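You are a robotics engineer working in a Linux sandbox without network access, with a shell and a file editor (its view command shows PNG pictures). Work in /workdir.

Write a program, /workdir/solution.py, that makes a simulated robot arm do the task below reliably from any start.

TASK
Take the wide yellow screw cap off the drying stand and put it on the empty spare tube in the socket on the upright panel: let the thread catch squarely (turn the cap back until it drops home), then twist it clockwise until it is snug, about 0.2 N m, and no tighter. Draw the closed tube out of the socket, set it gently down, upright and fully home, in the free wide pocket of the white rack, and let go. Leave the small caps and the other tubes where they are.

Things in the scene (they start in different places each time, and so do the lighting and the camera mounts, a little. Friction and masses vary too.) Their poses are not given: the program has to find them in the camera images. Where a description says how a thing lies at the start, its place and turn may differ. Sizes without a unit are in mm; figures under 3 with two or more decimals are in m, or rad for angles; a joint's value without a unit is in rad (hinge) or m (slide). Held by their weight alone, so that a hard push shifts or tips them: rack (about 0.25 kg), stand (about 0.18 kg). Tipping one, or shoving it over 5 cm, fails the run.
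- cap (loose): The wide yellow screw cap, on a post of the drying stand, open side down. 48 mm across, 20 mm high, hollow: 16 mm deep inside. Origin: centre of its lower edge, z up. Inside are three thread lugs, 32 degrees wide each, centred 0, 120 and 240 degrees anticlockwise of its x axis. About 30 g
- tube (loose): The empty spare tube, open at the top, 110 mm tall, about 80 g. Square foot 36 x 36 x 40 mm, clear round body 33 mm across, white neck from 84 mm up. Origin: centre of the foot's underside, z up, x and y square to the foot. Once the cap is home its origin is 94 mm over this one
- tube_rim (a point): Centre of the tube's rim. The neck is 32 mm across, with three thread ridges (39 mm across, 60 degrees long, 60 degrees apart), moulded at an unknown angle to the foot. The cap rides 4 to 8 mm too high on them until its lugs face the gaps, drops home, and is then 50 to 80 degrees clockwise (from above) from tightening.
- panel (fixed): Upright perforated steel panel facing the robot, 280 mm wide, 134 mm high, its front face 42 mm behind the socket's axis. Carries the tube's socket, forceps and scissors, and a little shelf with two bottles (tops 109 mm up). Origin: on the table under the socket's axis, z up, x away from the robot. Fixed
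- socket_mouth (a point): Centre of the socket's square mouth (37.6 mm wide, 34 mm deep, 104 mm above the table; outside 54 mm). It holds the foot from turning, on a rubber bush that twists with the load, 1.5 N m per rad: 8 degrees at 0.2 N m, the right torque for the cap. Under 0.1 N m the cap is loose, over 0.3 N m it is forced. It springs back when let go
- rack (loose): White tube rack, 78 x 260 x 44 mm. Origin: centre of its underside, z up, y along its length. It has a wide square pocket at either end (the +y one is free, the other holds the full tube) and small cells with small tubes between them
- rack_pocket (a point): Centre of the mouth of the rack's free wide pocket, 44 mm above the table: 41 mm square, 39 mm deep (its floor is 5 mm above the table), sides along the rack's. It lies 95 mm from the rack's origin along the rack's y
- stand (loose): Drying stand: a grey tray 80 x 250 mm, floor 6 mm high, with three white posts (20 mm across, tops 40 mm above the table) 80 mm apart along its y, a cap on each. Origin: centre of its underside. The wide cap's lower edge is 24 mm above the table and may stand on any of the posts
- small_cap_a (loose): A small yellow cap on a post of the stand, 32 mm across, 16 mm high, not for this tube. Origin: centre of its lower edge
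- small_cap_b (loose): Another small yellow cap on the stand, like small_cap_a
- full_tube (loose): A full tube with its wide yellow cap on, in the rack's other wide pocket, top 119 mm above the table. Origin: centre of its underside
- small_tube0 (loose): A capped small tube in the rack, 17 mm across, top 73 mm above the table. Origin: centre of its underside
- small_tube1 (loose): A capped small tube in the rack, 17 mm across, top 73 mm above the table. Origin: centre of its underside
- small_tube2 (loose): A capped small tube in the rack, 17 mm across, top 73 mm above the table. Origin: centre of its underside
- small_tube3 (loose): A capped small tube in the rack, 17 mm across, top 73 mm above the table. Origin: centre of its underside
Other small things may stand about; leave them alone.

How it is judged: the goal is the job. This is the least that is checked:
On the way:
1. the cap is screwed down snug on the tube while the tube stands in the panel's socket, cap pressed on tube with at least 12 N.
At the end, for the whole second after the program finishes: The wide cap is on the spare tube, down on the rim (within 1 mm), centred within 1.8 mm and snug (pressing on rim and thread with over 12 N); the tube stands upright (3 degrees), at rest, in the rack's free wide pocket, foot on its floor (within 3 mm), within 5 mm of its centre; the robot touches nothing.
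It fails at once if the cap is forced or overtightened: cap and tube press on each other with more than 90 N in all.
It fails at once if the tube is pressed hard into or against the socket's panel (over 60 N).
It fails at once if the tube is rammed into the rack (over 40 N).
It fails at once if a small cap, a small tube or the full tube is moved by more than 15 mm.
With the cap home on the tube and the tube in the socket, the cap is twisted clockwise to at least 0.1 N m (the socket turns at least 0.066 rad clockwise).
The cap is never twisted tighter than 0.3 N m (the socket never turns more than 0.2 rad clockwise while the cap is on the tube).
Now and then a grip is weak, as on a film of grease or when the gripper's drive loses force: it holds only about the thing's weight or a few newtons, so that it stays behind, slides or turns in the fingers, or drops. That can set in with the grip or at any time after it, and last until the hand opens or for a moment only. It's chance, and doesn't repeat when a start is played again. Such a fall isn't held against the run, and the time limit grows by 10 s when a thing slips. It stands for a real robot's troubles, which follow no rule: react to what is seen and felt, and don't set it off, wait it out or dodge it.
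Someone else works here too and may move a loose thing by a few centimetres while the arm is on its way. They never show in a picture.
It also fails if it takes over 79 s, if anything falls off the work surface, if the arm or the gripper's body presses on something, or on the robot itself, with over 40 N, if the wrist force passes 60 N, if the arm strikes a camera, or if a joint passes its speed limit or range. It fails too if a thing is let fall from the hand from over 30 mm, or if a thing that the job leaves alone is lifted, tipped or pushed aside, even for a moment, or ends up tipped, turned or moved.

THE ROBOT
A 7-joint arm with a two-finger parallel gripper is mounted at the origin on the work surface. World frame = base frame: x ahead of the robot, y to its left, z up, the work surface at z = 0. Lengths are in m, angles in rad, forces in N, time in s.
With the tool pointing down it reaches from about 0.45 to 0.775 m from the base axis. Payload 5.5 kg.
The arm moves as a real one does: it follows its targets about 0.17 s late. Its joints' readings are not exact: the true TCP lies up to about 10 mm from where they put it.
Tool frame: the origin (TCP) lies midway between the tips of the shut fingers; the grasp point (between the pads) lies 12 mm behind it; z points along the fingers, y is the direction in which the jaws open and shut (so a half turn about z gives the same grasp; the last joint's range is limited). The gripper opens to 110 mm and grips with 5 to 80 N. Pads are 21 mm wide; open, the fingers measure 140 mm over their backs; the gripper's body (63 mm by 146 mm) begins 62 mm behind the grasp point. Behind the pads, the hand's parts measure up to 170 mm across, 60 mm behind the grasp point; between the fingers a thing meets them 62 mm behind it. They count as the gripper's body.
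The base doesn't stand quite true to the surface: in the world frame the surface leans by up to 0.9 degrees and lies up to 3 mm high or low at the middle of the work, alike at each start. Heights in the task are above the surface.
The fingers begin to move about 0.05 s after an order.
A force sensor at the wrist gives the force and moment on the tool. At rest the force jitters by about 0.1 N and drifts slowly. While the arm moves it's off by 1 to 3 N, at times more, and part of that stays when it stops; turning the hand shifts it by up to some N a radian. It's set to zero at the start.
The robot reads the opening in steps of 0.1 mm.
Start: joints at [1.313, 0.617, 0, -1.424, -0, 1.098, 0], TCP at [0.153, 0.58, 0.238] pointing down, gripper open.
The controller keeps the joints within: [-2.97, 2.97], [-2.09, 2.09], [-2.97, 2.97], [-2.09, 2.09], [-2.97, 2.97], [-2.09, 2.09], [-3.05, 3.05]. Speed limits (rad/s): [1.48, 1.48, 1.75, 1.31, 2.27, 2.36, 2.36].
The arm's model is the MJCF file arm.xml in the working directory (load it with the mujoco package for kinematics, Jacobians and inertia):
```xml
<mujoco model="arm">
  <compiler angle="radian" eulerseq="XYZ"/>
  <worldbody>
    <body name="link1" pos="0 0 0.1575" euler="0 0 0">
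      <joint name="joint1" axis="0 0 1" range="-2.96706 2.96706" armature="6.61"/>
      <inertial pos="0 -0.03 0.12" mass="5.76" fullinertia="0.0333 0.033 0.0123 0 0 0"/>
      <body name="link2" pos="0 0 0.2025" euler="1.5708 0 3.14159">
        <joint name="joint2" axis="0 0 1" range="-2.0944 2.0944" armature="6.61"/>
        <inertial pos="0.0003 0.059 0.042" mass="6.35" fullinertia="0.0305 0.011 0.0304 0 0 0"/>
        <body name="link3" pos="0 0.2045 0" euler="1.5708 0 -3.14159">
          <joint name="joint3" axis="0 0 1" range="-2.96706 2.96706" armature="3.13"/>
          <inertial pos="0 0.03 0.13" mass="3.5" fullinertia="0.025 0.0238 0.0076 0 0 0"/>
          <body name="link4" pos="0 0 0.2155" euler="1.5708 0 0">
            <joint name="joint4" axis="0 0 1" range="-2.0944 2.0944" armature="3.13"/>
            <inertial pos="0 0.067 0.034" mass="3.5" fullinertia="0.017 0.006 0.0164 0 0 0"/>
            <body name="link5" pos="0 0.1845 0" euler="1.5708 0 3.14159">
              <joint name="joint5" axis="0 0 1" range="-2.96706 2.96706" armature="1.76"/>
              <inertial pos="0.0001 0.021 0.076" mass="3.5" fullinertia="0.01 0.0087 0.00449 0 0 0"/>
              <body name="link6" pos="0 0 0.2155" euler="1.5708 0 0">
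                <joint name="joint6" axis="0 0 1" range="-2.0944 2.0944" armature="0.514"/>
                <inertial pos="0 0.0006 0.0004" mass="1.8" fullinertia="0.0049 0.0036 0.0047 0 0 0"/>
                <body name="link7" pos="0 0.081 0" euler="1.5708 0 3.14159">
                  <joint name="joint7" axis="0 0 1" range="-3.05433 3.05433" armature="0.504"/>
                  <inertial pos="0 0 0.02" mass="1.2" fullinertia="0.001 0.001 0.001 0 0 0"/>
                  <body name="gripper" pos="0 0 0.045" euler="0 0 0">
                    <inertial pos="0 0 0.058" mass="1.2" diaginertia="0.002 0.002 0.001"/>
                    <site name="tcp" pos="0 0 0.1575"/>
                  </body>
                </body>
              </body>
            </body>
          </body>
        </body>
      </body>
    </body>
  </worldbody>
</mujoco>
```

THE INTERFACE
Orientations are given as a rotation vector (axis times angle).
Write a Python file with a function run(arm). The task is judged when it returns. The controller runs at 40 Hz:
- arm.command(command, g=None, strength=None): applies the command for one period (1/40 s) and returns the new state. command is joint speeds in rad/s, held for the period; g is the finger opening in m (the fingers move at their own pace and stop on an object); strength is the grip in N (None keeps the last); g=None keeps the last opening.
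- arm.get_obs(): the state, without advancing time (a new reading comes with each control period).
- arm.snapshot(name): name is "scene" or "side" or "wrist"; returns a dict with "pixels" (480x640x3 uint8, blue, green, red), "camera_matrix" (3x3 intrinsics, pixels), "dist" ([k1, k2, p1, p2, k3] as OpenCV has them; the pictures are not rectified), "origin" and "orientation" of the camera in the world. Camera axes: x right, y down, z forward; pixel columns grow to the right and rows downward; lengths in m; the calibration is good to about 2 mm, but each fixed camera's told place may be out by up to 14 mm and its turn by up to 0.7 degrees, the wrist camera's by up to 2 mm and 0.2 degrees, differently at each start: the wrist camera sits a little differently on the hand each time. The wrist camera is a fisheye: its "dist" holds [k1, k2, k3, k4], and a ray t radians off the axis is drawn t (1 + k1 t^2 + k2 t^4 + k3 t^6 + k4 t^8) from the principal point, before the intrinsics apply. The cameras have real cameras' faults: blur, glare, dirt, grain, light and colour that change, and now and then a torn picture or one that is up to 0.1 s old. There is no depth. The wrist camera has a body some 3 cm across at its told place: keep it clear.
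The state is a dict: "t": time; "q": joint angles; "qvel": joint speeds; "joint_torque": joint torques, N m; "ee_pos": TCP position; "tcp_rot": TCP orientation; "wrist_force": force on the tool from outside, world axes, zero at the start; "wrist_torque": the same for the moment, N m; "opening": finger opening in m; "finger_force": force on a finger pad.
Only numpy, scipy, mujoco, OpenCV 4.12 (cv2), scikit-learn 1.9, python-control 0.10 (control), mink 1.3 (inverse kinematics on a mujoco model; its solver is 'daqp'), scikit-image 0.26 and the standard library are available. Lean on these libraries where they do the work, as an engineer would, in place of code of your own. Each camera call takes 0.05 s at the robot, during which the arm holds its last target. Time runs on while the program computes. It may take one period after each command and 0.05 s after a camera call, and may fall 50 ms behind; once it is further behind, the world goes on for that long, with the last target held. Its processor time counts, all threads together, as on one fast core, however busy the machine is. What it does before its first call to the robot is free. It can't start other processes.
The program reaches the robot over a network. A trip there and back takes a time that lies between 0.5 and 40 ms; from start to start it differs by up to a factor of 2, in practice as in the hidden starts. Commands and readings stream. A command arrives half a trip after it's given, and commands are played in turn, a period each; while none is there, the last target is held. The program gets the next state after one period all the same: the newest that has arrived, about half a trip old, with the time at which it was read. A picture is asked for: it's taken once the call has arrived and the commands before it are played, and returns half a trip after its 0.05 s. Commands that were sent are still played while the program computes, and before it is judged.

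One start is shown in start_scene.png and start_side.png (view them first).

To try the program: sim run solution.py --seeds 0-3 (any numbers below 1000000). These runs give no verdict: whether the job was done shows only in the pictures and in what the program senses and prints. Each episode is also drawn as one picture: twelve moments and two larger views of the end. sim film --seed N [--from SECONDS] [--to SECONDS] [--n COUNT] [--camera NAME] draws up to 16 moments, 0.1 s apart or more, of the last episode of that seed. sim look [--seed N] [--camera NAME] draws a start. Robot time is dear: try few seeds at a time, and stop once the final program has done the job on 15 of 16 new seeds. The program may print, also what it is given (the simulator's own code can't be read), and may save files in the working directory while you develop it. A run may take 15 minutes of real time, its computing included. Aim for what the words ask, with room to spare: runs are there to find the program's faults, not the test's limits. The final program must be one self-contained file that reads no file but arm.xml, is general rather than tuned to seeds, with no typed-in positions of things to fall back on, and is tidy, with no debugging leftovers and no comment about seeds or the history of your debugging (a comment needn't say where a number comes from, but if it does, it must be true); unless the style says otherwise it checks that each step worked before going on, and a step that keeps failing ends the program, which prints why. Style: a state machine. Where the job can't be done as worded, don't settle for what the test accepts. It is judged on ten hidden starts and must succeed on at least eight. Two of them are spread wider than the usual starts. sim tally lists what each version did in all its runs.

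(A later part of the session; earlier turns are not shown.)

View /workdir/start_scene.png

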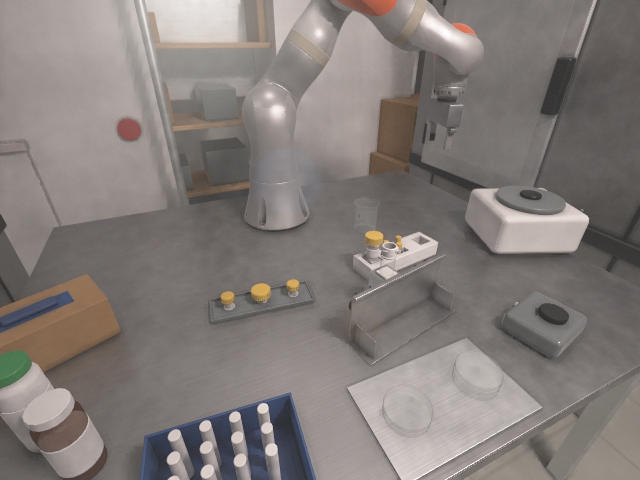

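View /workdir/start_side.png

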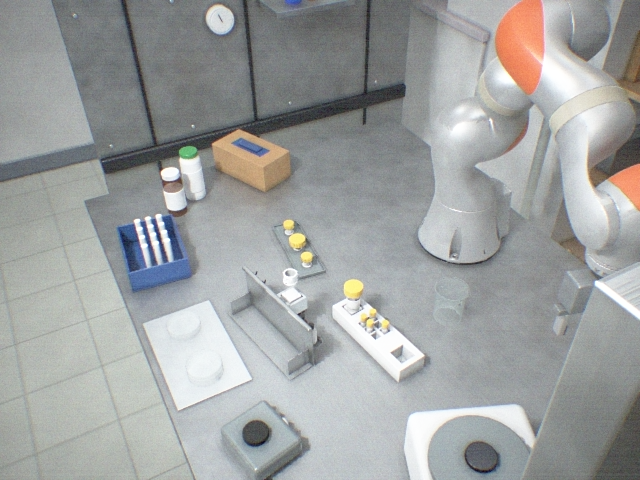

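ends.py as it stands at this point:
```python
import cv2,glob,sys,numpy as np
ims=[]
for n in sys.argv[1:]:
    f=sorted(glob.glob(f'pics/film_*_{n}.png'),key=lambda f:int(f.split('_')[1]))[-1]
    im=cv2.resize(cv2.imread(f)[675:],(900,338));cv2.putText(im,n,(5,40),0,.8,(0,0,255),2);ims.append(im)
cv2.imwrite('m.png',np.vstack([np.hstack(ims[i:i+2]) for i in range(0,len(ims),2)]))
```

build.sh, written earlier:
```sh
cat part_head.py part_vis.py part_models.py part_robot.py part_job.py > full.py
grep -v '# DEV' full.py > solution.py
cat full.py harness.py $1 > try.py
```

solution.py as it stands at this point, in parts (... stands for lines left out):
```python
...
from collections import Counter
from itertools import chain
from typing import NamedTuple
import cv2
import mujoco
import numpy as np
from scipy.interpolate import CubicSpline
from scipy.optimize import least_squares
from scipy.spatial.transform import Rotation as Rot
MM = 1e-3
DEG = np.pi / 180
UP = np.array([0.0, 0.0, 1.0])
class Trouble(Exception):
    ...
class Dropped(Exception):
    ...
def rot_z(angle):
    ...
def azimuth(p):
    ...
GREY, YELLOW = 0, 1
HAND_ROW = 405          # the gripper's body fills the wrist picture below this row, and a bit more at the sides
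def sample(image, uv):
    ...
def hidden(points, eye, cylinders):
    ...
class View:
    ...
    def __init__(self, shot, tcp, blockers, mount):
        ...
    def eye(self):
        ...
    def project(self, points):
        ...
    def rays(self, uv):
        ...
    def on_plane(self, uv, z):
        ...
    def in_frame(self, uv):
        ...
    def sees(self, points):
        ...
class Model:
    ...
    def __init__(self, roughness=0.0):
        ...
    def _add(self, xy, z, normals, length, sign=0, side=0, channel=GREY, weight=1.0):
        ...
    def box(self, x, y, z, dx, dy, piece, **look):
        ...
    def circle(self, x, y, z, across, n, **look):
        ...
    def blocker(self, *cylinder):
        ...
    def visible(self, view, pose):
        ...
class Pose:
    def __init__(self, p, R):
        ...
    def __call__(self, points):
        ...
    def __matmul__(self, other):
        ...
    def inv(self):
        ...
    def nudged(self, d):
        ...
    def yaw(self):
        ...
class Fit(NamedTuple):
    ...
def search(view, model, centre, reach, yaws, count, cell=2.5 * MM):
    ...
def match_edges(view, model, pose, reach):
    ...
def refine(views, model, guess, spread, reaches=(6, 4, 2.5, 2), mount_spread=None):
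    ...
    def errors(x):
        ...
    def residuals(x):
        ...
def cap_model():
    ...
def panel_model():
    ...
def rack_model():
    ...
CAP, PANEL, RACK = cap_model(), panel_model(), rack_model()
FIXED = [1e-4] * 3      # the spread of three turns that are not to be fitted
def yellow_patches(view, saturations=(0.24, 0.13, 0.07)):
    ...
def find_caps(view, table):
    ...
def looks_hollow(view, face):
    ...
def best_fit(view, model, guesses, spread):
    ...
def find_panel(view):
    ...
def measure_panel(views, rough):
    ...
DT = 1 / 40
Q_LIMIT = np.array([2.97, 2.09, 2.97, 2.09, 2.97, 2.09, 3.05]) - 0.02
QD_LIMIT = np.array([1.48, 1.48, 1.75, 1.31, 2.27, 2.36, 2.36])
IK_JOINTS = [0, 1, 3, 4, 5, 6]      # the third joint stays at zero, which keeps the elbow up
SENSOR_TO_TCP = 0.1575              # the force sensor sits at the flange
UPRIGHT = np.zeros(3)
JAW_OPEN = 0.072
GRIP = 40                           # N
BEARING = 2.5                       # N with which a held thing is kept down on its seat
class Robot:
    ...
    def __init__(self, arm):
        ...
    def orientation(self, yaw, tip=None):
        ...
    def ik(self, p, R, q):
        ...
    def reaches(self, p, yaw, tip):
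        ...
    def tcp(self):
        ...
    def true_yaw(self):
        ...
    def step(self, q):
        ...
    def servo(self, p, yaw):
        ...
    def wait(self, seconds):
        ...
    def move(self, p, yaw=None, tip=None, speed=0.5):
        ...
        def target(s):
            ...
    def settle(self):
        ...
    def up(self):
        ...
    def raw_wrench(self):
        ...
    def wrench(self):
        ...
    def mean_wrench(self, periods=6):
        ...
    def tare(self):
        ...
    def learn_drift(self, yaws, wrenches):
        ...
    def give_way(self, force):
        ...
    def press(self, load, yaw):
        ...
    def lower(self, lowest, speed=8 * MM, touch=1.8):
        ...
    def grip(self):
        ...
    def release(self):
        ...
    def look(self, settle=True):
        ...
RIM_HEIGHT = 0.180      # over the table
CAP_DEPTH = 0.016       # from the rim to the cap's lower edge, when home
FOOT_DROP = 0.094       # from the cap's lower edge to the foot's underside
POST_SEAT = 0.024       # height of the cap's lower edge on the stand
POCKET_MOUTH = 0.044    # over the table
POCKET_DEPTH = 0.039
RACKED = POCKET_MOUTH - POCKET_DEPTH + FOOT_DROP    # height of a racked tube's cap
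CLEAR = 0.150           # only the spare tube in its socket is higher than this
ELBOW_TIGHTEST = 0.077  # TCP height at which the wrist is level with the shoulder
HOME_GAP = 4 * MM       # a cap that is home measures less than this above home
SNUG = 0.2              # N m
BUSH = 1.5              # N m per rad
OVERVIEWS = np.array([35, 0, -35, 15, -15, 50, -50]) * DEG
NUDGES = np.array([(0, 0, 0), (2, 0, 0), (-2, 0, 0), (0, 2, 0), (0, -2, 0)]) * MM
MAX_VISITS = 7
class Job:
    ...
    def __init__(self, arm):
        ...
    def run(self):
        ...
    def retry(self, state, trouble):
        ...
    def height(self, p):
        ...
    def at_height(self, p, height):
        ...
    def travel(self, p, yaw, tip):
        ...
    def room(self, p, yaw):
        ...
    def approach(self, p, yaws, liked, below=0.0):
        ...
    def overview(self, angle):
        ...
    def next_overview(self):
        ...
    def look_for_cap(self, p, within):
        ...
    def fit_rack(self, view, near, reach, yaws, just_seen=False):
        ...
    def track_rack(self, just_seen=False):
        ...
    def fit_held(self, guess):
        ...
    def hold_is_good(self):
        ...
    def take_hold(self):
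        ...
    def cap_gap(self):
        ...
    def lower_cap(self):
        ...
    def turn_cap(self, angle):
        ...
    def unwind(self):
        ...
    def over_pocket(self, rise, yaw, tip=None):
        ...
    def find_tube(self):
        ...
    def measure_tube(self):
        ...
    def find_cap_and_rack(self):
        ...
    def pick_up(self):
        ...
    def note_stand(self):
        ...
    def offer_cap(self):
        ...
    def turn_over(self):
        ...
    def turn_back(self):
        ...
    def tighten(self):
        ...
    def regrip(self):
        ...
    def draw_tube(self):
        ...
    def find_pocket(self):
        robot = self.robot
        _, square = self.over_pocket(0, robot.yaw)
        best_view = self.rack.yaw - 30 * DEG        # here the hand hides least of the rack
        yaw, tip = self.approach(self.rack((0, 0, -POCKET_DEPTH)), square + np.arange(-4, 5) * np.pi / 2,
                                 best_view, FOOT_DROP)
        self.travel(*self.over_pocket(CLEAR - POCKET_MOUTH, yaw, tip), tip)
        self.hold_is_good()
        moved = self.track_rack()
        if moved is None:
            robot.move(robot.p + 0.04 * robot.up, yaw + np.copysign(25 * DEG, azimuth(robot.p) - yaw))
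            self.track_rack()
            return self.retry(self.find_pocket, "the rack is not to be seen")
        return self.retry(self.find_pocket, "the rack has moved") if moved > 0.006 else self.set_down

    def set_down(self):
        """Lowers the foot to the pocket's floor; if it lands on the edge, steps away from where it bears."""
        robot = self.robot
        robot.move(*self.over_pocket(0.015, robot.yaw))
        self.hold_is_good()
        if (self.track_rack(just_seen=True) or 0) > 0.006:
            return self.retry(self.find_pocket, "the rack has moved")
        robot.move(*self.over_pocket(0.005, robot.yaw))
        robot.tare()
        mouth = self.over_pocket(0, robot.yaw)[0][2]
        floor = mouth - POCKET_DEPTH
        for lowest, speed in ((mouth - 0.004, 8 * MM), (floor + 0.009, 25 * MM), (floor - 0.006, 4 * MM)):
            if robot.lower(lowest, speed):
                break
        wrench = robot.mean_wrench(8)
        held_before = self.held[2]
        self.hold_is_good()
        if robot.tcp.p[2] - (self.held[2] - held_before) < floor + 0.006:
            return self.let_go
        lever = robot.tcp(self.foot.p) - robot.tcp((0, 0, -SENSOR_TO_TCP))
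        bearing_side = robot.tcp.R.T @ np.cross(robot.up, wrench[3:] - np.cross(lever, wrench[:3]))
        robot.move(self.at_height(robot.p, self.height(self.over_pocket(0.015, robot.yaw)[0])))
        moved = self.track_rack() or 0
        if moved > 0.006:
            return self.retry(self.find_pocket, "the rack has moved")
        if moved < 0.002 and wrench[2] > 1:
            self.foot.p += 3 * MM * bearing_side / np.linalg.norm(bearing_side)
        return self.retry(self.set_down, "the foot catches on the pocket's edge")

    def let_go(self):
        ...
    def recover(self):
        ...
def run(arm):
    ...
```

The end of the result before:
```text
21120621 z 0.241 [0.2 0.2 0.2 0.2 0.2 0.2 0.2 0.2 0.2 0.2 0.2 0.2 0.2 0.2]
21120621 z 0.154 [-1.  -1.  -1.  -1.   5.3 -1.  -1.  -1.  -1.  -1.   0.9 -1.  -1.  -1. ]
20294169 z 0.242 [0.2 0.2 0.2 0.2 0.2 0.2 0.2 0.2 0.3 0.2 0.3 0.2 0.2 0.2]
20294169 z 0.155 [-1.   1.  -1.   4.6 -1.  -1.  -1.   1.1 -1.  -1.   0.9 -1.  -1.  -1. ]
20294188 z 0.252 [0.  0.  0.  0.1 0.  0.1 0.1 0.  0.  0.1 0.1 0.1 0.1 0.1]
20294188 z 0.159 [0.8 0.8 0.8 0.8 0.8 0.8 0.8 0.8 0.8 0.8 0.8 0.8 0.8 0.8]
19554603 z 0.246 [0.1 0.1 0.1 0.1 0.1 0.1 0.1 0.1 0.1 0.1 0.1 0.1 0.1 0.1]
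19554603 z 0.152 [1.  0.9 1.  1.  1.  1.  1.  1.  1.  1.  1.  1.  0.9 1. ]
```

```bash
cd /workdir && python - <<'E'
s=open('part_job.py').read()
def rep(a,b):
    global s
    assert s.count(a)==1,(a,s.count(a))
    s=s.replace(a,b)
rep('''        moved = self.track_rack() or 0
        if moved > 0.006:
            return self.retry(self.find_pocket, "the rack has moved")
        if moved < 0.002 and wrench[2] > 1:
            self.foot.p += 3 * MM * bearing_side / np.linalg.norm(bearing_side)
        return self.retry(self.set_down, "the foot catches on the pocket's edge")
''','''        moved = self.track_rack()
        if (moved or 0) < 0.002 and wrench[2] > 1:
            self.foot.p += 3 * MM * bearing_side / np.linalg.norm(bearing_side)
        rack_lost = moved is None or moved > 0.006
        return self.retry(self.find_pocket if rack_lost else self.set_down, "the foot catches on the pocket's edge")
''')
open('part_job.py','w').write(s)
E
sh build.sh; python -m py_compile solution.py; awk 'length>120{print FNR": "length}' solution.py; sed -n '/    def pick_up/,$p' solution.py
```

```text
    def pick_up(self):
        """Lifts the cap, alone or with the tube screwed to it, from wherever it stands."""
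        robot = self.robot
        robot.opening = JAW_OPEN
        ahead = azimuth(self.cap.p)
        yaw, tip = self.approach(self.cap.p, ahead + np.arange(-120, 121, 15) * DEG, ahead)
        self.travel(self.cap.p + 0.11 * robot.up, yaw, tip)
        for rise in (0.035, None):
            cap = self.look_for_cap(self.cap.p, 0.1)
            if cap is None:
                self.fallen = True
                return self.retry(self.recover, "the cap is not where it was")
            moved, self.cap = np.linalg.norm((cap.p - self.cap.p)[:2]), cap
            if moved > 0.02 or (moved > 0.005 and not robot.reaches(np.r_[cap.p[:2], ELBOW_TIGHTEST], yaw, tip)):
                return self.retry(self.pick_up, "the cap has moved")
            if rise:
                self.note_stand()
                robot.move(cap.p + rise * robot.up)
        if not self.take_hold():
            return self.retry(self.recover, "the fingers have missed the cap")
        if self.snug:
            self.foot = robot.tcp.inv() @ Pose(self.cap((0, 0, -FOOT_DROP)), self.robot.lean @ rot_z(self.foot_yaw))
        self.level = not (self.fallen or tip.any())
        seat = robot.tcp(self.held)[2]
        if not robot.weakened:
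            robot.move(robot.p + 0.02 * robot.up)
            robot.settle()
            if self.hold_is_good():
                return self.find_pocket if self.snug else self.offer_cap
            robot.move(robot.p - np.clip(robot.tcp(self.held)[2] - seat - 0.002, 0, 0.02) * robot.up)
        return self.retry(self.recover, "the grip on the cap is weak")

    def note_stand(self):
        """While the cap is on its post, notes the stand's caps, for the fingers to keep clear of."""
        if abs(self.height(self.cap.p) - POST_SEAT) < 0.01:
            view = self.robot.look(settle=False)
            tops = [view.on_plane(centre, self.cap.p[2] + 0.016)[0] for _, centre in yellow_patches(view, [0.24])]
            self.stand_tops = [top for top in tops if np.linalg.norm(top - self.cap.p) < 0.18]

    def offer_cap(self):
        """Brings the cap down over the neck until it bears on the thread ridges or is home."""
        robot = self.robot
        yaw, self.home = azimuth(self.rim.p), False
        self.travel(self.rim.p - robot.orientation(yaw, UPRIGHT) @ self.held + 0.025 * robot.up, yaw, UPRIGHT)
        firm = self.hold_is_good()
        for offset in NUDGES:
            robot.move(self.rim(offset + 0.004 * UP) - robot.orientation(yaw) @ self.held)
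            robot.tare()
            firm &= self.lower_cap() & self.hold_is_good()
            if self.cap_gap() < 0.011:
                return self.turn_back if firm else self.retry(self.regrip, "the cap has slipped in the fingers")
            view = robot.look(settle=False)
            if self.fallen and looks_hollow(view, Pose(view.tcp(self.held) + 0.020 * robot.up, robot.lean)):
                return self.retry(self.turn_over, "the cap is upside down")
            robot.move(robot.p + 0.008 * robot.up)
        return self.retry(self.regrip, "the cap does not go over the neck")

    def turn_over(self):
        """Takes the upside-down cap off the rim from the side, rolls it over and lays it on the neck."""
        robot = self.robot
        robot.release()
        robot.move(robot.p + 0.05 * robot.up)
        yaw = (self.rim.yaw + azimuth(self.rim.p)) / 2 + np.copysign(62 * DEG, self.rack.p[1] - self.rim.p[1])
        ahead = rot_z(yaw)[:, 0]
        to_tcp = robot.lean @ (0.012 * ahead + 0.007 * UP)
        robot.move(self.rim.p + to_tcp + 0.05 * robot.up, yaw, np.cross(ahead, UP) * np.pi / 2)
        robot.move(self.rim.p + to_tcp + 0.005 * robot.up)
        cap = self.look_for_cap(self.rim.p, 0.015)      # the arm's errors are different in this posture
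        side_on = (cap or self.rim).p + to_tcp
        robot.move(side_on)
        robot.settle()
        if cap and robot.grip():
            robot.move(side_on + 0.045 * robot.up)
            robot.move(robot.p, yaw + np.copysign(np.pi, robot.q[6]))
            for offset in NUDGES:
                robot.move(side_on + 0.011 * robot.up + offset)
                robot.tare()
                robot.lower(side_on[2] - 0.007)
                if robot.tcp.p[2] < side_on[2] + 0.001:
                    break
                robot.move(robot.p + 0.004 * robot.up)
            else:
                robot.lower(side_on[2])
        robot.release()
        robot.move(side_on + 0.06 * robot.up)
        robot.move(self.rim((0, 0, 0.06)), azimuth(self.rim.p), UPRIGHT)
        return self.regrip

    def turn_back(self):
        """Turns the cap anticlockwise until its lugs fall off the ridges and it drops home.

        A cap held askew would cross the thread, so it is then let go to settle on the rim and gripped afresh.
        """
        robot = self.robot
        if self.level and self.cap_gap() < (HOME_GAP if self.home else 0.3 * MM):
            return self.tighten
        start, felt_home = robot.yaw, False
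        while not felt_home and robot.yaw - start < 125 * DEG and not robot.weakened and self.cap_gap() > -0.005:
            self.turn_cap(25 * DEG * DT)
            force = robot.wrench()
            if -force[5] > min(0.05 + 0.015 * max(force[2], BEARING), 0.16):
                mid_gap, felt_home = robot.yaw - 24 * DEG, True     # a lug is down already and has met a ridge's end
                while robot.yaw > mid_gap and robot.wrench()[5] < 0.05:
                    self.turn_cap(-25 * DEG * DT)
            elif force[2] < 0.6:
                riding = self.cap_gap()
                felt_home = self.lower_cap() and riding - self.cap_gap() > 0.003
        robot.settle()
        if felt_home and self.hold_is_good() and self.cap_gap() < HOME_GAP:
            self.home = True
            return self.tighten if self.level else self.regrip
        return self.retry(self.regrip, "the cap has slipped or not dropped home")

    def tighten(self):
        """Turns clockwise, never aiming further than would wind the bush up to the snug torque."""
        robot = self.robot
        self.home = True
        start, deadline, twist = robot.yaw, robot.obs["t"] + 8, 0.0
        while twist < 0.97 * SNUG:
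            force = robot.wrench()
            twist += 0.5 * (force[5] - twist)
            sunk = force[2] < 0.3 and twist < 0.04 and not self.lower_cap()
            if (sunk or robot.weakened or self.cap_gap() < -0.005 or robot.obs["t"] > deadline
                    or start - robot.yaw > 135 * DEG):
                self.unwind()
                return self.retry(self.regrip, "the fingers turn without the cap getting tight")
            aim = robot.true_yaw - (1.06 * SNUG - force[5]) / BUSH
            self.turn_cap(np.clip(aim - robot.yaw, -35 * DEG * DT, 90 * DEG * DT))
        twist = robot.mean_wrench()[5]
        print(f"         {twist:.3f} N m after {(start - robot.yaw) / DEG:.0f} degrees")
        self.unwind()
        if twist < 0.8 * SNUG or not self.hold_is_good():
            return self.retry(self.regrip, "the cap has slipped in the fingers")
        if self.cap_gap() > HOME_GAP:
            return self.retry(self.regrip, "the cap is stiff but not home")
        self.snug = True
        return self.draw_tube

    def regrip(self):
        """Lets go of the cap on the tube in the socket and grips it afresh. Unless it is home, it may tip."""
        robot = self.robot
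        self.foot, self.level = None, self.home
        robot.release()
        seat = self.rim((0, 0, -CAP_DEPTH))
        robot.move(self.at_height(robot.p, max(self.height(robot.p), RIM_HEIGHT + 0.022)))
        robot.move(seat + 0.04 * robot.up, azimuth(seat), UPRIGHT)
        self.cap = self.look_for_cap(seat, 0.015)
        if self.cap is None:        # a tipped cap may not fit the model
            view = robot.look(settle=False)
            if sample(view.saturation, view.project(self.rim(CAP.points / 2))).mean() < 0.13:
                return self.retry(self.recover, "the cap is not on the tube")
            self.cap = Pose(seat + 0.004 * robot.up, robot.lean)
        self.cap.p[2] = max(self.cap.p[2], seat[2] - 0.003)     # and it may look lower than it can be
        self.take_hold()
        if not robot.holding:
            return self.retry(self.regrip, "the fingers have missed the cap")
        if not self.lower_cap() or (self.level and not self.hold_is_good()):
            return self.retry(self.regrip, "the grip on the cap is weak")
        if self.cap_gap() > 0.011:
            self.level = False
            return self.retry(self.offer_cap, "the cap lies on the rim")
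        return self.turn_back

    def draw_tube(self):
        robot = self.robot
        self.foot = robot.tcp.inv() @ Pose(self.rim((0, 0, -CAP_DEPTH - FOOT_DROP)), self.rim.R)
        self.foot.p[2] = self.held[2] + FOOT_DROP
        seat = robot.p[2]
        for rise in (0.012, 0.026, 0.042):
            while robot.p[2] < seat + rise:
                force = robot.wrench()
                if force[2] < -15:
                    robot.lower(seat - 0.003)
                    return self.retry(self.regrip, "the tube sticks in the socket")
                robot.servo(robot.p + 0.03 * DT * robot.up + robot.give_way(force), robot.yaw)
            if rise < 0.03 and not self.hold_is_good():
                robot.settle()
                robot.lower(seat - 0.003, 0.012)
                return self.retry(self.regrip, "the tube slips in the fingers")
        return self.find_pocket

    def find_pocket(self):
        robot = self.robot
        _, square = self.over_pocket(0, robot.yaw)
        best_view = self.rack.yaw - 30 * DEG        # here the hand hides least of the rack
        yaw, tip = self.approach(self.rack((0, 0, -POCKET_DEPTH)), square + np.arange(-4, 5) * np.pi / 2,
                                 best_view, FOOT_DROP)
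        self.travel(*self.over_pocket(CLEAR - POCKET_MOUTH, yaw, tip), tip)
        self.hold_is_good()
        moved = self.track_rack()
        if moved is None:
            robot.move(robot.p + 0.04 * robot.up, yaw + np.copysign(25 * DEG, azimuth(robot.p) - yaw))
            self.track_rack()
            return self.retry(self.find_pocket, "the rack is not to be seen")
        return self.retry(self.find_pocket, "the rack has moved") if moved > 0.006 else self.set_down

    def set_down(self):
        """Lowers the foot to the pocket's floor; if it lands on the edge, steps away from where it bears."""
        robot = self.robot
        robot.move(*self.over_pocket(0.015, robot.yaw))
        self.hold_is_good()
        if (self.track_rack(just_seen=True) or 0) > 0.006:
            return self.retry(self.find_pocket, "the rack has moved")
        robot.move(*self.over_pocket(0.005, robot.yaw))
        robot.tare()
        mouth = self.over_pocket(0, robot.yaw)[0][2]
        floor = mouth - POCKET_DEPTH
        for lowest, speed in ((mouth - 0.004, 8 * MM), (floor + 0.009, 25 * MM), (floor - 0.006, 4 * MM)):
            if robot.lower(lowest, speed):
                break
        wrench = robot.mean_wrench(8)
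        held_before = self.held[2]
        self.hold_is_good()
        if robot.tcp.p[2] - (self.held[2] - held_before) < floor + 0.006:
            return self.let_go
        lever = robot.tcp(self.foot.p) - robot.tcp((0, 0, -SENSOR_TO_TCP))
        bearing_side = robot.tcp.R.T @ np.cross(robot.up, wrench[3:] - np.cross(lever, wrench[:3]))
        robot.move(self.at_height(robot.p, self.height(self.over_pocket(0.015, robot.yaw)[0])))
        moved = self.track_rack()
        if (moved or 0) < 0.002 and wrench[2] > 1:
            self.foot.p += 3 * MM * bearing_side / np.linalg.norm(bearing_side)
        rack_lost = moved is None or moved > 0.006
        return self.retry(self.find_pocket if rack_lost else self.set_down, "the foot catches on the pocket's edge")

    def let_go(self):
        robot = self.robot
        seat = self.at_height(robot.tcp(self.held), self.height(self.rack.p) - POCKET_MOUTH + RACKED)
        robot.release()
        robot.move(robot.p + 0.06 * robot.up)
        cap = self.look_for_cap(seat, 0.01)
        if cap is None or abs(cap.p[2] - seat[2]) > 0.008:
            return self.retry(self.recover, "the tube does not stand in the pocket")
        return None

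    def recover(self):
        """Opens the hand, finds the cap again and takes the job up from where it is."""
        robot = self.robot
        if self.foot:
            self.foot_yaw = (robot.tcp @ self.foot).yaw
        robot.release()
        if self.height(robot.p) < 0.28:
            robot.move(self.at_height(robot.p, 0.28))
        robot.move(robot.p, azimuth(robot.p), UPRIGHT)
        angles = sorted(OVERVIEWS[:3], key=lambda angle: abs(angle - azimuth(robot.p)))
        for view in chain([robot.look()], map(self.overview, angles)):
            for cap in find_caps(view, self.table):
                height, in_rack = self.height(cap.p), self.rack.inv()(cap.p)
                if np.linalg.norm((cap.p - self.rim.p)[:2]) < 0.02 and height > CLEAR:
                    return self.regrip
                if np.hypot(in_rack[0], in_rack[1] + 0.19) < 0.07 and abs(height - RACKED) < 0.035:
                    continue            # the full tube
                if self.snug and np.hypot(*in_rack[:2]) < 0.008 and abs(height - RACKED) < 0.008:
                    return None
                if height > (FOOT_DROP if self.snug else 0) - 0.015:
                    self.cap = cap
                    return self.pick_up
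        raise Trouble("the closed tube has fallen over" if self.snug else "the cap is out of sight or not lying flat")


def run(arm):
    Job(arm).run()
```

```bash
cd /workdir && md5sum solution.py && sim run solution.py --seeds 200-203 2>&1 | grep -v drawn
```

```text
bcc6106033def70ead68308dddff89fb  solution.py
seed 200: ran (38.15 s, 1.22 s of it while the program computed)
  peaks (forces smoothed over 0.04 s; joint_speed as a share of its limit): {'wrist_N': 13.69, 'joint_speed': 0.75}
  printed:
      0.0 s  find_tube
      3.5 s  measure_tube
      8.2 s  find_cap_and_rack
      8.2 s  pick_up
     14.6 s  offer_cap
     19.8 s  turn_back
     22.3 s  tighten
             0.200 N m after 79 degrees
     26.3 s  draw_tube
     27.8 s  find_pocket
     29.4 s  set_down
     35.4 s  let_go
     36.7 s  done
seed 201: ran (45.94 s, 1.05 s of it while the program computed)
  peaks (forces smoothed over 0.04 s; joint_speed as a share of its limit): {'wrist_N': 12.98, 'joint_speed': 0.75}
  printed:
      0.0 s  find_tube
      3.5 s  measure_tube
      8.2 s  find_cap_and_rack
      8.2 s  pick_up
             the grip on the cap is weak
     13.5 s  recover
     15.3 s  pick_up
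     19.9 s  offer_cap
     25.4 s  turn_back
     30.5 s  tighten
             0.203 N m after 73 degrees
     34.1 s  draw_tube
     35.7 s  find_pocket
     37.0 s  set_down
     43.3 s  let_go
     44.6 s  done
seed 202: ran (36.93 s, 1.12 s of it while the program computed)
  peaks (forces smoothed over 0.04 s; joint_speed as a share of its limit): {'wrist_N': 15.81, 'joint_speed': 0.75}
  printed:
      0.0 s  find_tube
      3.5 s  measure_tube
      8.2 s  find_cap_and_rack
      8.2 s  pick_up
     14.0 s  offer_cap
     18.8 s  turn_back
     21.4 s  tighten
             0.199 N m after 74 degrees
     25.0 s  draw_tube
     26.5 s  find_pocket
     28.7 s  set_down
     34.2 s  let_go
     35.5 s  done
seed 203: ran (46.88 s, 1.09 s of it while the program computed)
  peaks (forces smoothed over 0.04 s; joint_speed as a share of its limit): {'wrist_N': 13.95, 'joint_speed': 0.75}
  printed:
      0.0 s  find_tube
      3.5 s  measure_tube
      8.2 s  find_cap_and_rack
             the cap or the rack has not been seen yet
     10.3 s  find_cap_and_rack
     10.3 s  pick_up
             the grip on the cap is weak
     16.4 s  recover
     18.1 s  pick_up
     22.7 s  offer_cap
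     28.4 s  turn_back
     31.1 s  tighten
             0.209 N m after 79 degrees
     34.9 s  draw_tube
     36.4 s  find_pocket
     38.1 s  set_down
     44.3 s  let_go
     45.6 s  done
4 run
```

```bash
cd /workdir && sim run solution.py --seeds 204-207 2>&1 | grep -v drawn; python ends.py 200 201 202 203 204 205 206 207
```

View /workdir/m.png

```text
seed 204: ran (42.72 s, 1.15 s of it while the program computed)
  peaks (forces smoothed over 0.04 s; joint_speed as a share of its limit): {'wrist_N': 9.56, 'joint_speed': 0.75}
  printed:
      0.0 s  find_tube
      3.5 s  measure_tube
      8.2 s  find_cap_and_rack
             the cap or the rack has not been seen yet
     10.5 s  find_cap_and_rack
     10.5 s  pick_up
     16.9 s  offer_cap
     21.9 s  turn_back
     26.6 s  tighten
             0.207 N m after 73 degrees
     30.2 s  draw_tube
     31.7 s  find_pocket
     33.8 s  set_down
     40.1 s  let_go
     41.4 s  done
seed 205: ran (42.72 s, 1.27 s of it while the program computed)
  peaks (forces smoothed over 0.04 s; joint_speed as a share of its limit): {'wrist_N': 9.87, 'joint_speed': 0.75}
  printed:
      0.0 s  find_tube
      3.5 s  measure_tube
      8.2 s  find_cap_and_rack
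             the cap or the rack has not been seen yet
     10.4 s  find_cap_and_rack
     10.4 s  pick_up
     17.2 s  offer_cap
     22.6 s  turn_back
     26.7 s  tighten
             0.207 N m after 74 degrees
     30.3 s  draw_tube
     31.9 s  find_pocket
     33.6 s  set_down
     40.0 s  let_go
     41.3 s  done
seed 206: ran (38.93 s, 1.28 s of it while the program computed)
  peaks (forces smoothed over 0.04 s; joint_speed as a share of its limit): {'wrist_N': 13.48, 'joint_speed': 0.75}
  printed:
      0.0 s  find_tube
      3.5 s  measure_tube
      8.2 s  find_cap_and_rack
      8.2 s  pick_up
     14.1 s  offer_cap
     19.1 s  turn_back
     22.9 s  tighten
             0.202 N m after 72 degrees
     26.5 s  draw_tube
     28.0 s  find_pocket
     30.3 s  set_down
     36.2 s  let_go
     37.5 s  done
seed 207: ran (39.21 s, 1.24 s of it while the program computed)
  peaks (forces smoothed over 0.04 s; joint_speed as a share of its limit): {'wrist_N': 13.89, 'joint_speed': 0.75}
  printed:
      0.0 s  find_tube
      3.5 s  measure_tube
      8.2 s  find_cap_and_rack
      8.2 s  pick_up
     14.4 s  offer_cap
     19.8 s  turn_back
     23.0 s  tighten
             0.200 N m after 73 degrees
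     26.5 s  draw_tube
     28.0 s  find_pocket
     30.1 s  set_down
     36.5 s  let_go
     37.8 s  done
4 run
```

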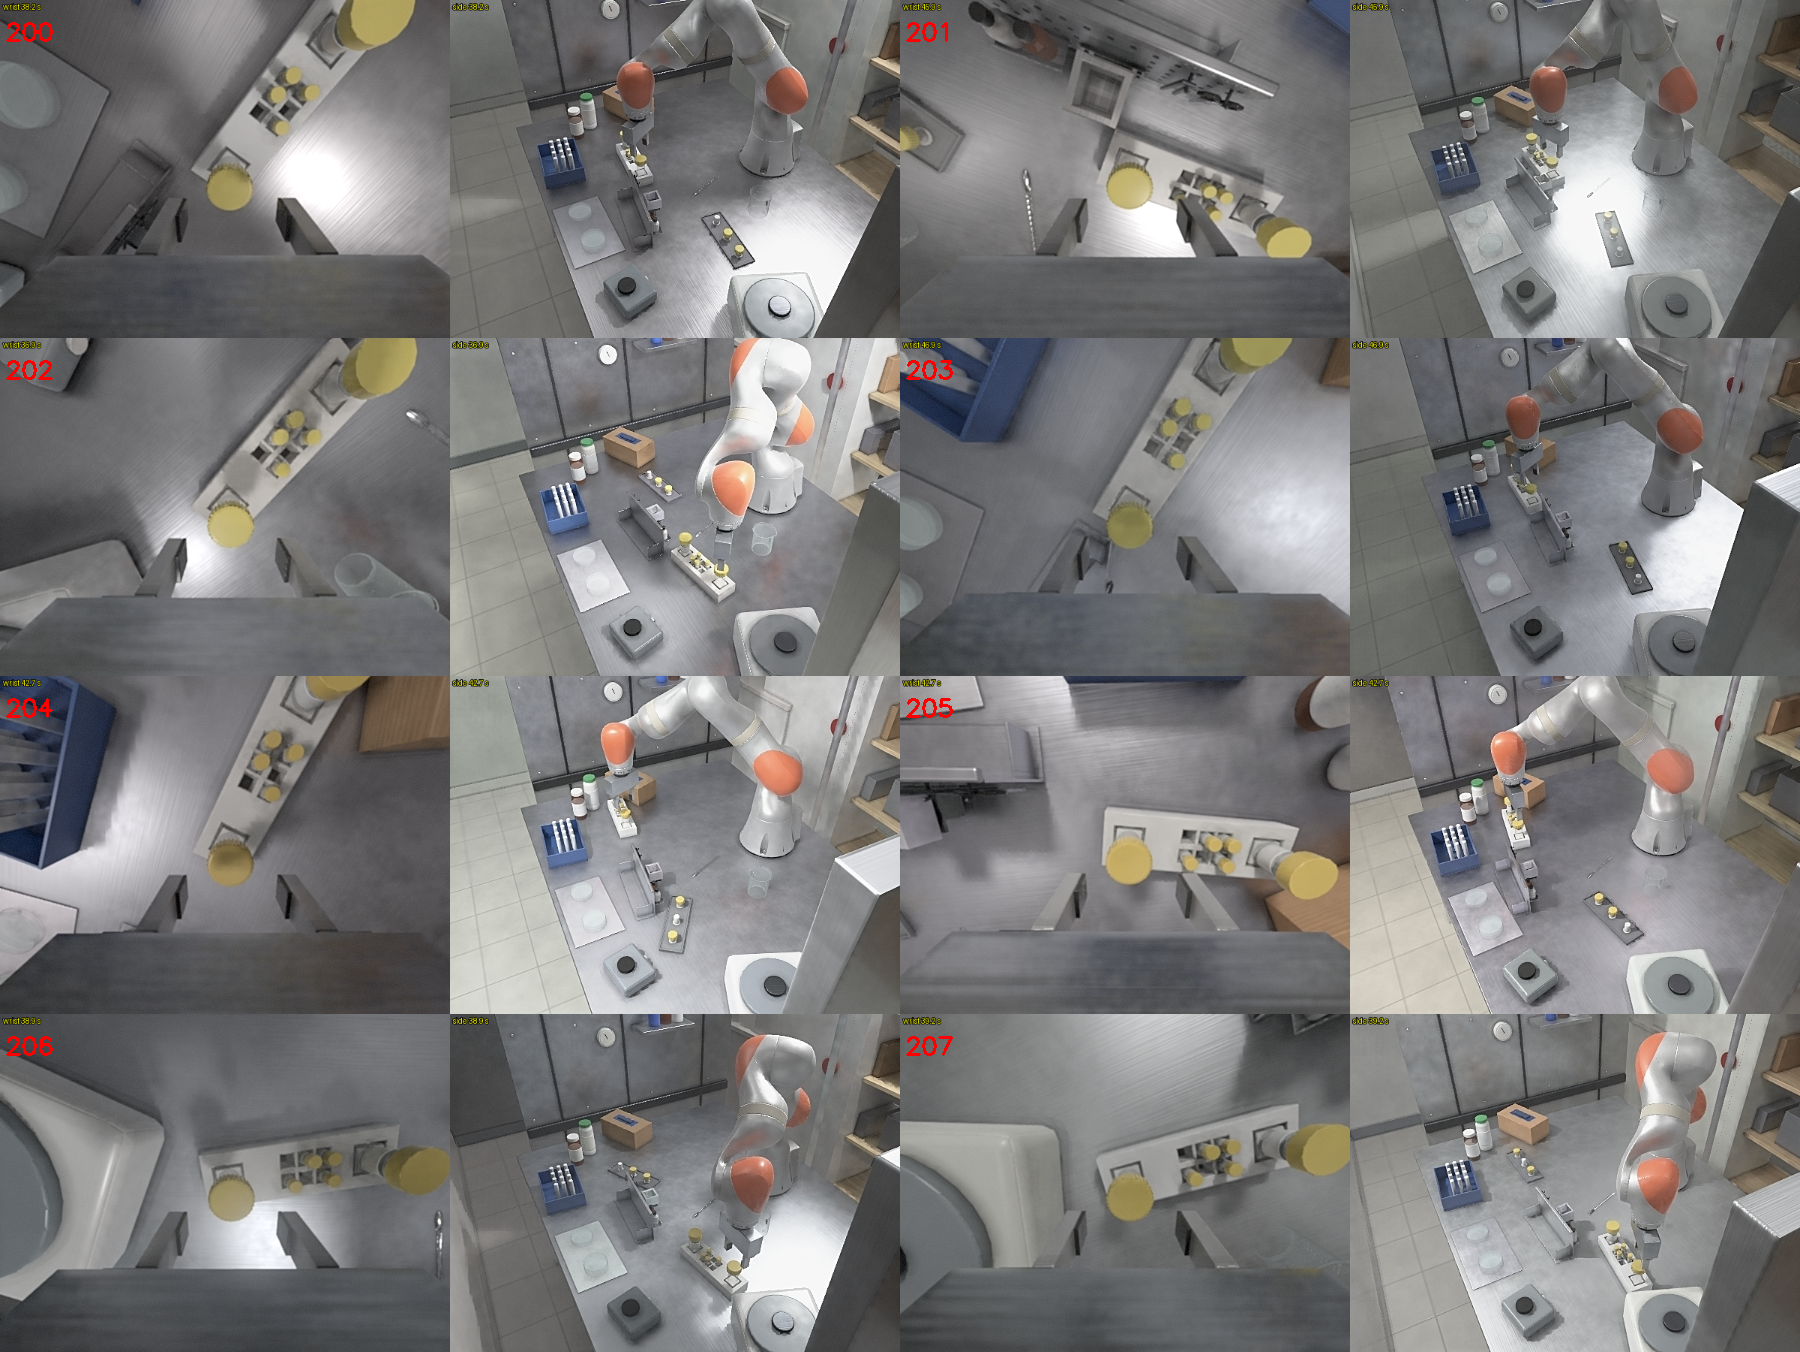

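```bash
cd /workdir && sim run solution.py --seeds 208-211 2>&1 | grep -v drawn
```

```text
seed 208: ran (46.83 s, 1.66 s of it while the program computed)
  peaks (forces smoothed over 0.04 s; joint_speed as a share of its limit): {'wrist_N': 12.82, 'joint_speed': 0.75}
  printed:
      0.0 s  find_tube
      3.5 s  measure_tube
      8.1 s  find_cap_and_rack
      8.1 s  pick_up
             the grip on the cap is weak
     13.6 s  recover
     15.3 s  pick_up
             the grip on the cap is weak
     19.5 s  recover
     21.2 s  pick_up
     26.0 s  offer_cap
     30.5 s  turn_back
     32.0 s  tighten
             0.198 N m after 66 degrees
     35.4 s  draw_tube
     36.9 s  find_pocket
     38.5 s  set_down
     44.2 s  let_go
     45.5 s  done
seed 209: ran (38.08 s, 1.19 s of it while the program computed)
  peaks (forces smoothed over 0.04 s; joint_speed as a share of its limit): {'wrist_N': 12.61, 'joint_speed': 0.75}
  printed:
      0.0 s  find_tube
      3.5 s  measure_tube
      8.2 s  find_cap_and_rack
      8.2 s  pick_up
     13.9 s  offer_cap
     18.6 s  turn_back
     21.3 s  tighten
             0.209 N m after 76 degrees
     25.0 s  draw_tube
     26.6 s  find_pocket
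     28.9 s  set_down
     35.4 s  let_go
     36.7 s  done
seed 210: ran (41.08 s, 1.27 s of it while the program computed)
  peaks (forces smoothed over 0.04 s; joint_speed as a share of its limit): {'wrist_N': 9.3, 'joint_speed': 0.77}
  printed:
      0.0 s  find_tube
      3.5 s  measure_tube
      8.2 s  find_cap_and_rack
      8.2 s  pick_up
     14.2 s  offer_cap
     19.3 s  turn_back
     24.2 s  tighten
             0.204 N m after 74 degrees
     27.8 s  draw_tube
     29.3 s  find_pocket
     31.9 s  set_down
     38.5 s  let_go
     39.8 s  done
seed 211: ran (38.25 s, 1.13 s of it while the program computed)
  peaks (forces smoothed over 0.04 s; joint_speed as a share of its limit): {'wrist_N': 13.1, 'joint_speed': 0.75}
  printed:
      0.0 s  find_tube
      3.5 s  measure_tube
      8.1 s  find_cap_and_rack
      8.1 s  pick_up
     13.9 s  offer_cap
     18.8 s  turn_back
     23.2 s  tighten
             0.205 N m after 73 degrees
     26.8 s  draw_tube
     28.3 s  find_pocket
     30.0 s  set_down
     35.5 s  let_go
     36.8 s  done
4 run
```

```bash
cd /workdir && sim run solution.py --seeds 212-215 2>&1 | grep -v drawn; python ends.py 208 209 210 211 212 213 214 215; sim tally | tail -8; md5sum solution.py; grep -n -i 'seed\|debug\|DEV\|open(' solution.py
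```

View /workdir/m.png

```text
seed 212: ran (54.88 s, 1.76 s of it while the program computed)
  peaks (forces smoothed over 0.04 s; joint_speed as a share of its limit): {'wrist_N': 15.31, 'joint_speed': 0.78}
  printed:
      0.0 s  find_tube
      3.5 s  measure_tube
      8.2 s  find_cap_and_rack
      8.2 s  pick_up
             the grip on the cap is weak
     15.1 s  recover
     18.6 s  pick_up
     23.4 s  offer_cap
             the cap has slipped in the fingers
     28.5 s  regrip
     32.0 s  turn_back
     34.9 s  regrip
     38.7 s  turn_back
     38.7 s  tighten
             0.204 N m after 80 degrees
     42.5 s  draw_tube
     44.1 s  find_pocket
     46.3 s  set_down
     52.1 s  let_go
     53.5 s  done
seed 213: ran (42.93 s, 1.19 s of it while the program computed)
  peaks (forces smoothed over 0.04 s; joint_speed as a share of its limit): {'wrist_N': 12.89, 'joint_speed': 0.76}
  printed:
      0.0 s  find_tube
      3.5 s  measure_tube
      8.2 s  find_cap_and_rack
             the cap or the rack has not been seen yet
     10.5 s  find_cap_and_rack
     10.5 s  pick_up
     16.7 s  offer_cap
     21.6 s  turn_back
     26.7 s  tighten
             0.203 N m after 75 degrees
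     30.3 s  draw_tube
     31.8 s  find_pocket
     33.9 s  set_down
     40.4 s  let_go
     41.6 s  done
seed 214: ran (40.58 s, 1.39 s of it while the program computed)
  peaks (forces smoothed over 0.04 s; joint_speed as a share of its limit): {'wrist_N': 13.43, 'joint_speed': 0.75}
  printed:
      0.0 s  find_tube
             the panel is not to be seen
      3.5 s  find_tube
             the panel is not to be seen
      5.3 s  find_tube
      7.4 s  measure_tube
     12.1 s  find_cap_and_rack
     12.1 s  pick_up
     17.7 s  offer_cap
     22.1 s  turn_back
     24.3 s  tighten
             0.202 N m after 73 degrees
     27.9 s  draw_tube
     29.4 s  find_pocket
     31.6 s  set_down
     38.0 s  let_go
     39.3 s  done
seed 215: ran (38.03 s, 1.19 s of it while the program computed)
  peaks (forces smoothed over 0.04 s; joint_speed as a share of its limit): {'wrist_N': 11.3, 'joint_speed': 0.75}
  printed:
      0.0 s  find_tube
      3.5 s  measure_tube
      8.2 s  find_cap_and_rack
      8.2 s  pick_up
     14.3 s  offer_cap
     18.9 s  turn_back
     22.2 s  tighten
             0.200 N m after 73 degrees
     25.8 s  draw_tube
     27.3 s  find_pocket
     28.9 s  set_down
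     35.3 s  let_go
     36.6 s  done
4 run
version 16, solution.py: 16 runs, on seeds 100-115; peak wrist force 15 N, highest fall 3 mm, largest shift of a thing to be left alone 0 mm
version 17, try.py: 2 runs, on seeds 112,114; peak wrist force 14 N, highest fall 3 mm, largest shift of a thing to be left alone 0 mm
version 18, try.py: 1 runs, on seeds 112; peak wrist force 6 N, highest fall 3 mm, largest shift of a thing to be left alone 0 mm
version 19, try.py: 1 runs, on seeds 112; peak wrist force 7 N, highest fall 3 mm, largest shift of a thing to be left alone 0 mm
version 20, try.py: 1 runs, on seeds 112; peak wrist force 7 N, highest fall 3 mm, largest shift of a thing to be left alone 0 mm
version 21, try.py: 1 runs, on seeds 112; peak wrist force 10 N, highest fall 3 mm, largest shift of a thing to be left alone 0 mm
version 22, try.py: 1 runs, on seeds 114; peak wrist force 14 N, highest fall 3 mm, largest shift of a thing to be left alone 0 mm
version 23, solution.py as it stands: 16 runs, on seeds 200-215; peak wrist force 16 N, highest fall 3 mm, largest shift of a thing to be left alone 0 mm
bcc6106033def70ead68308dddff89fb  solution.py
```

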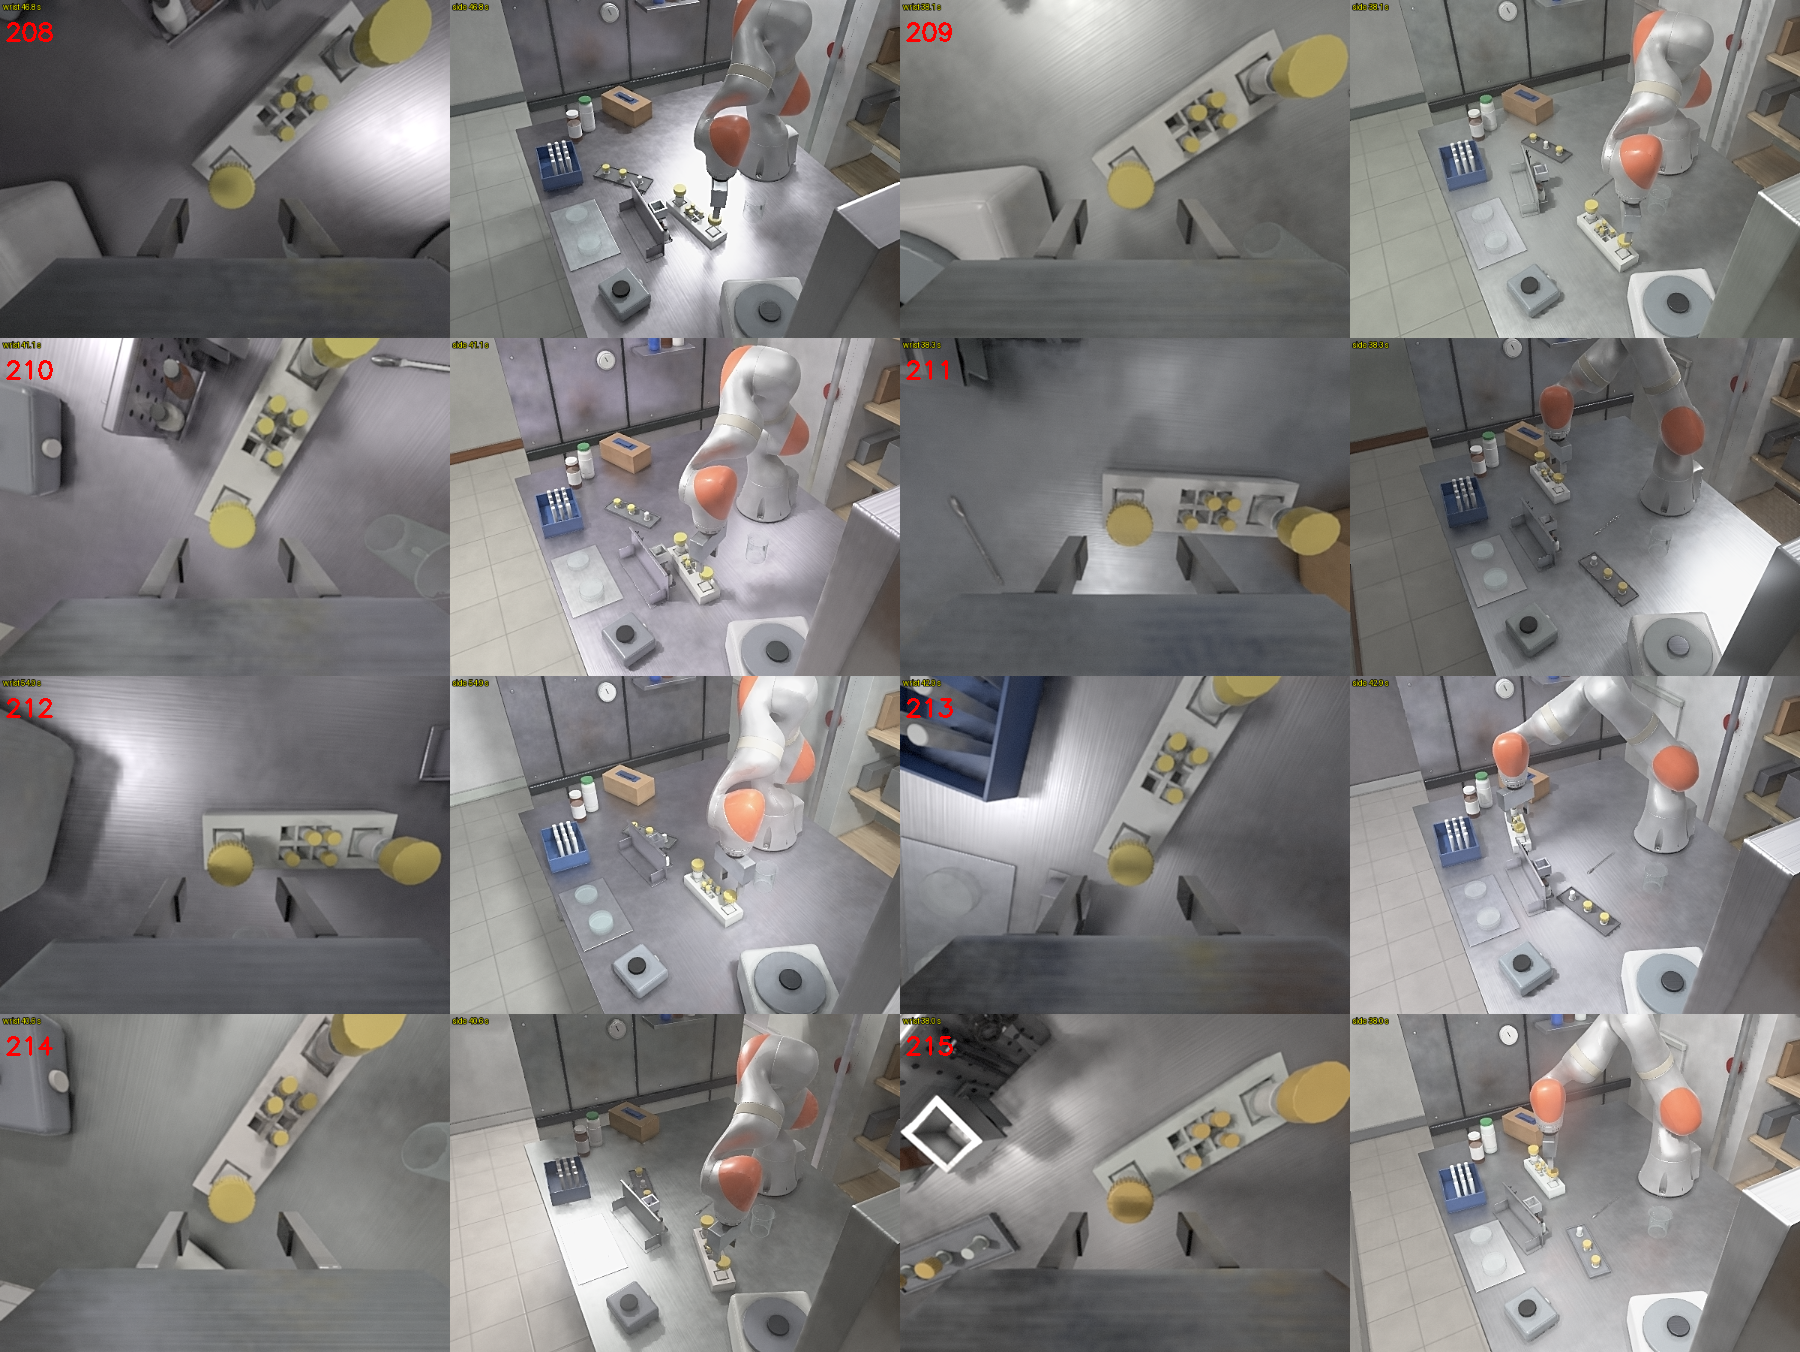

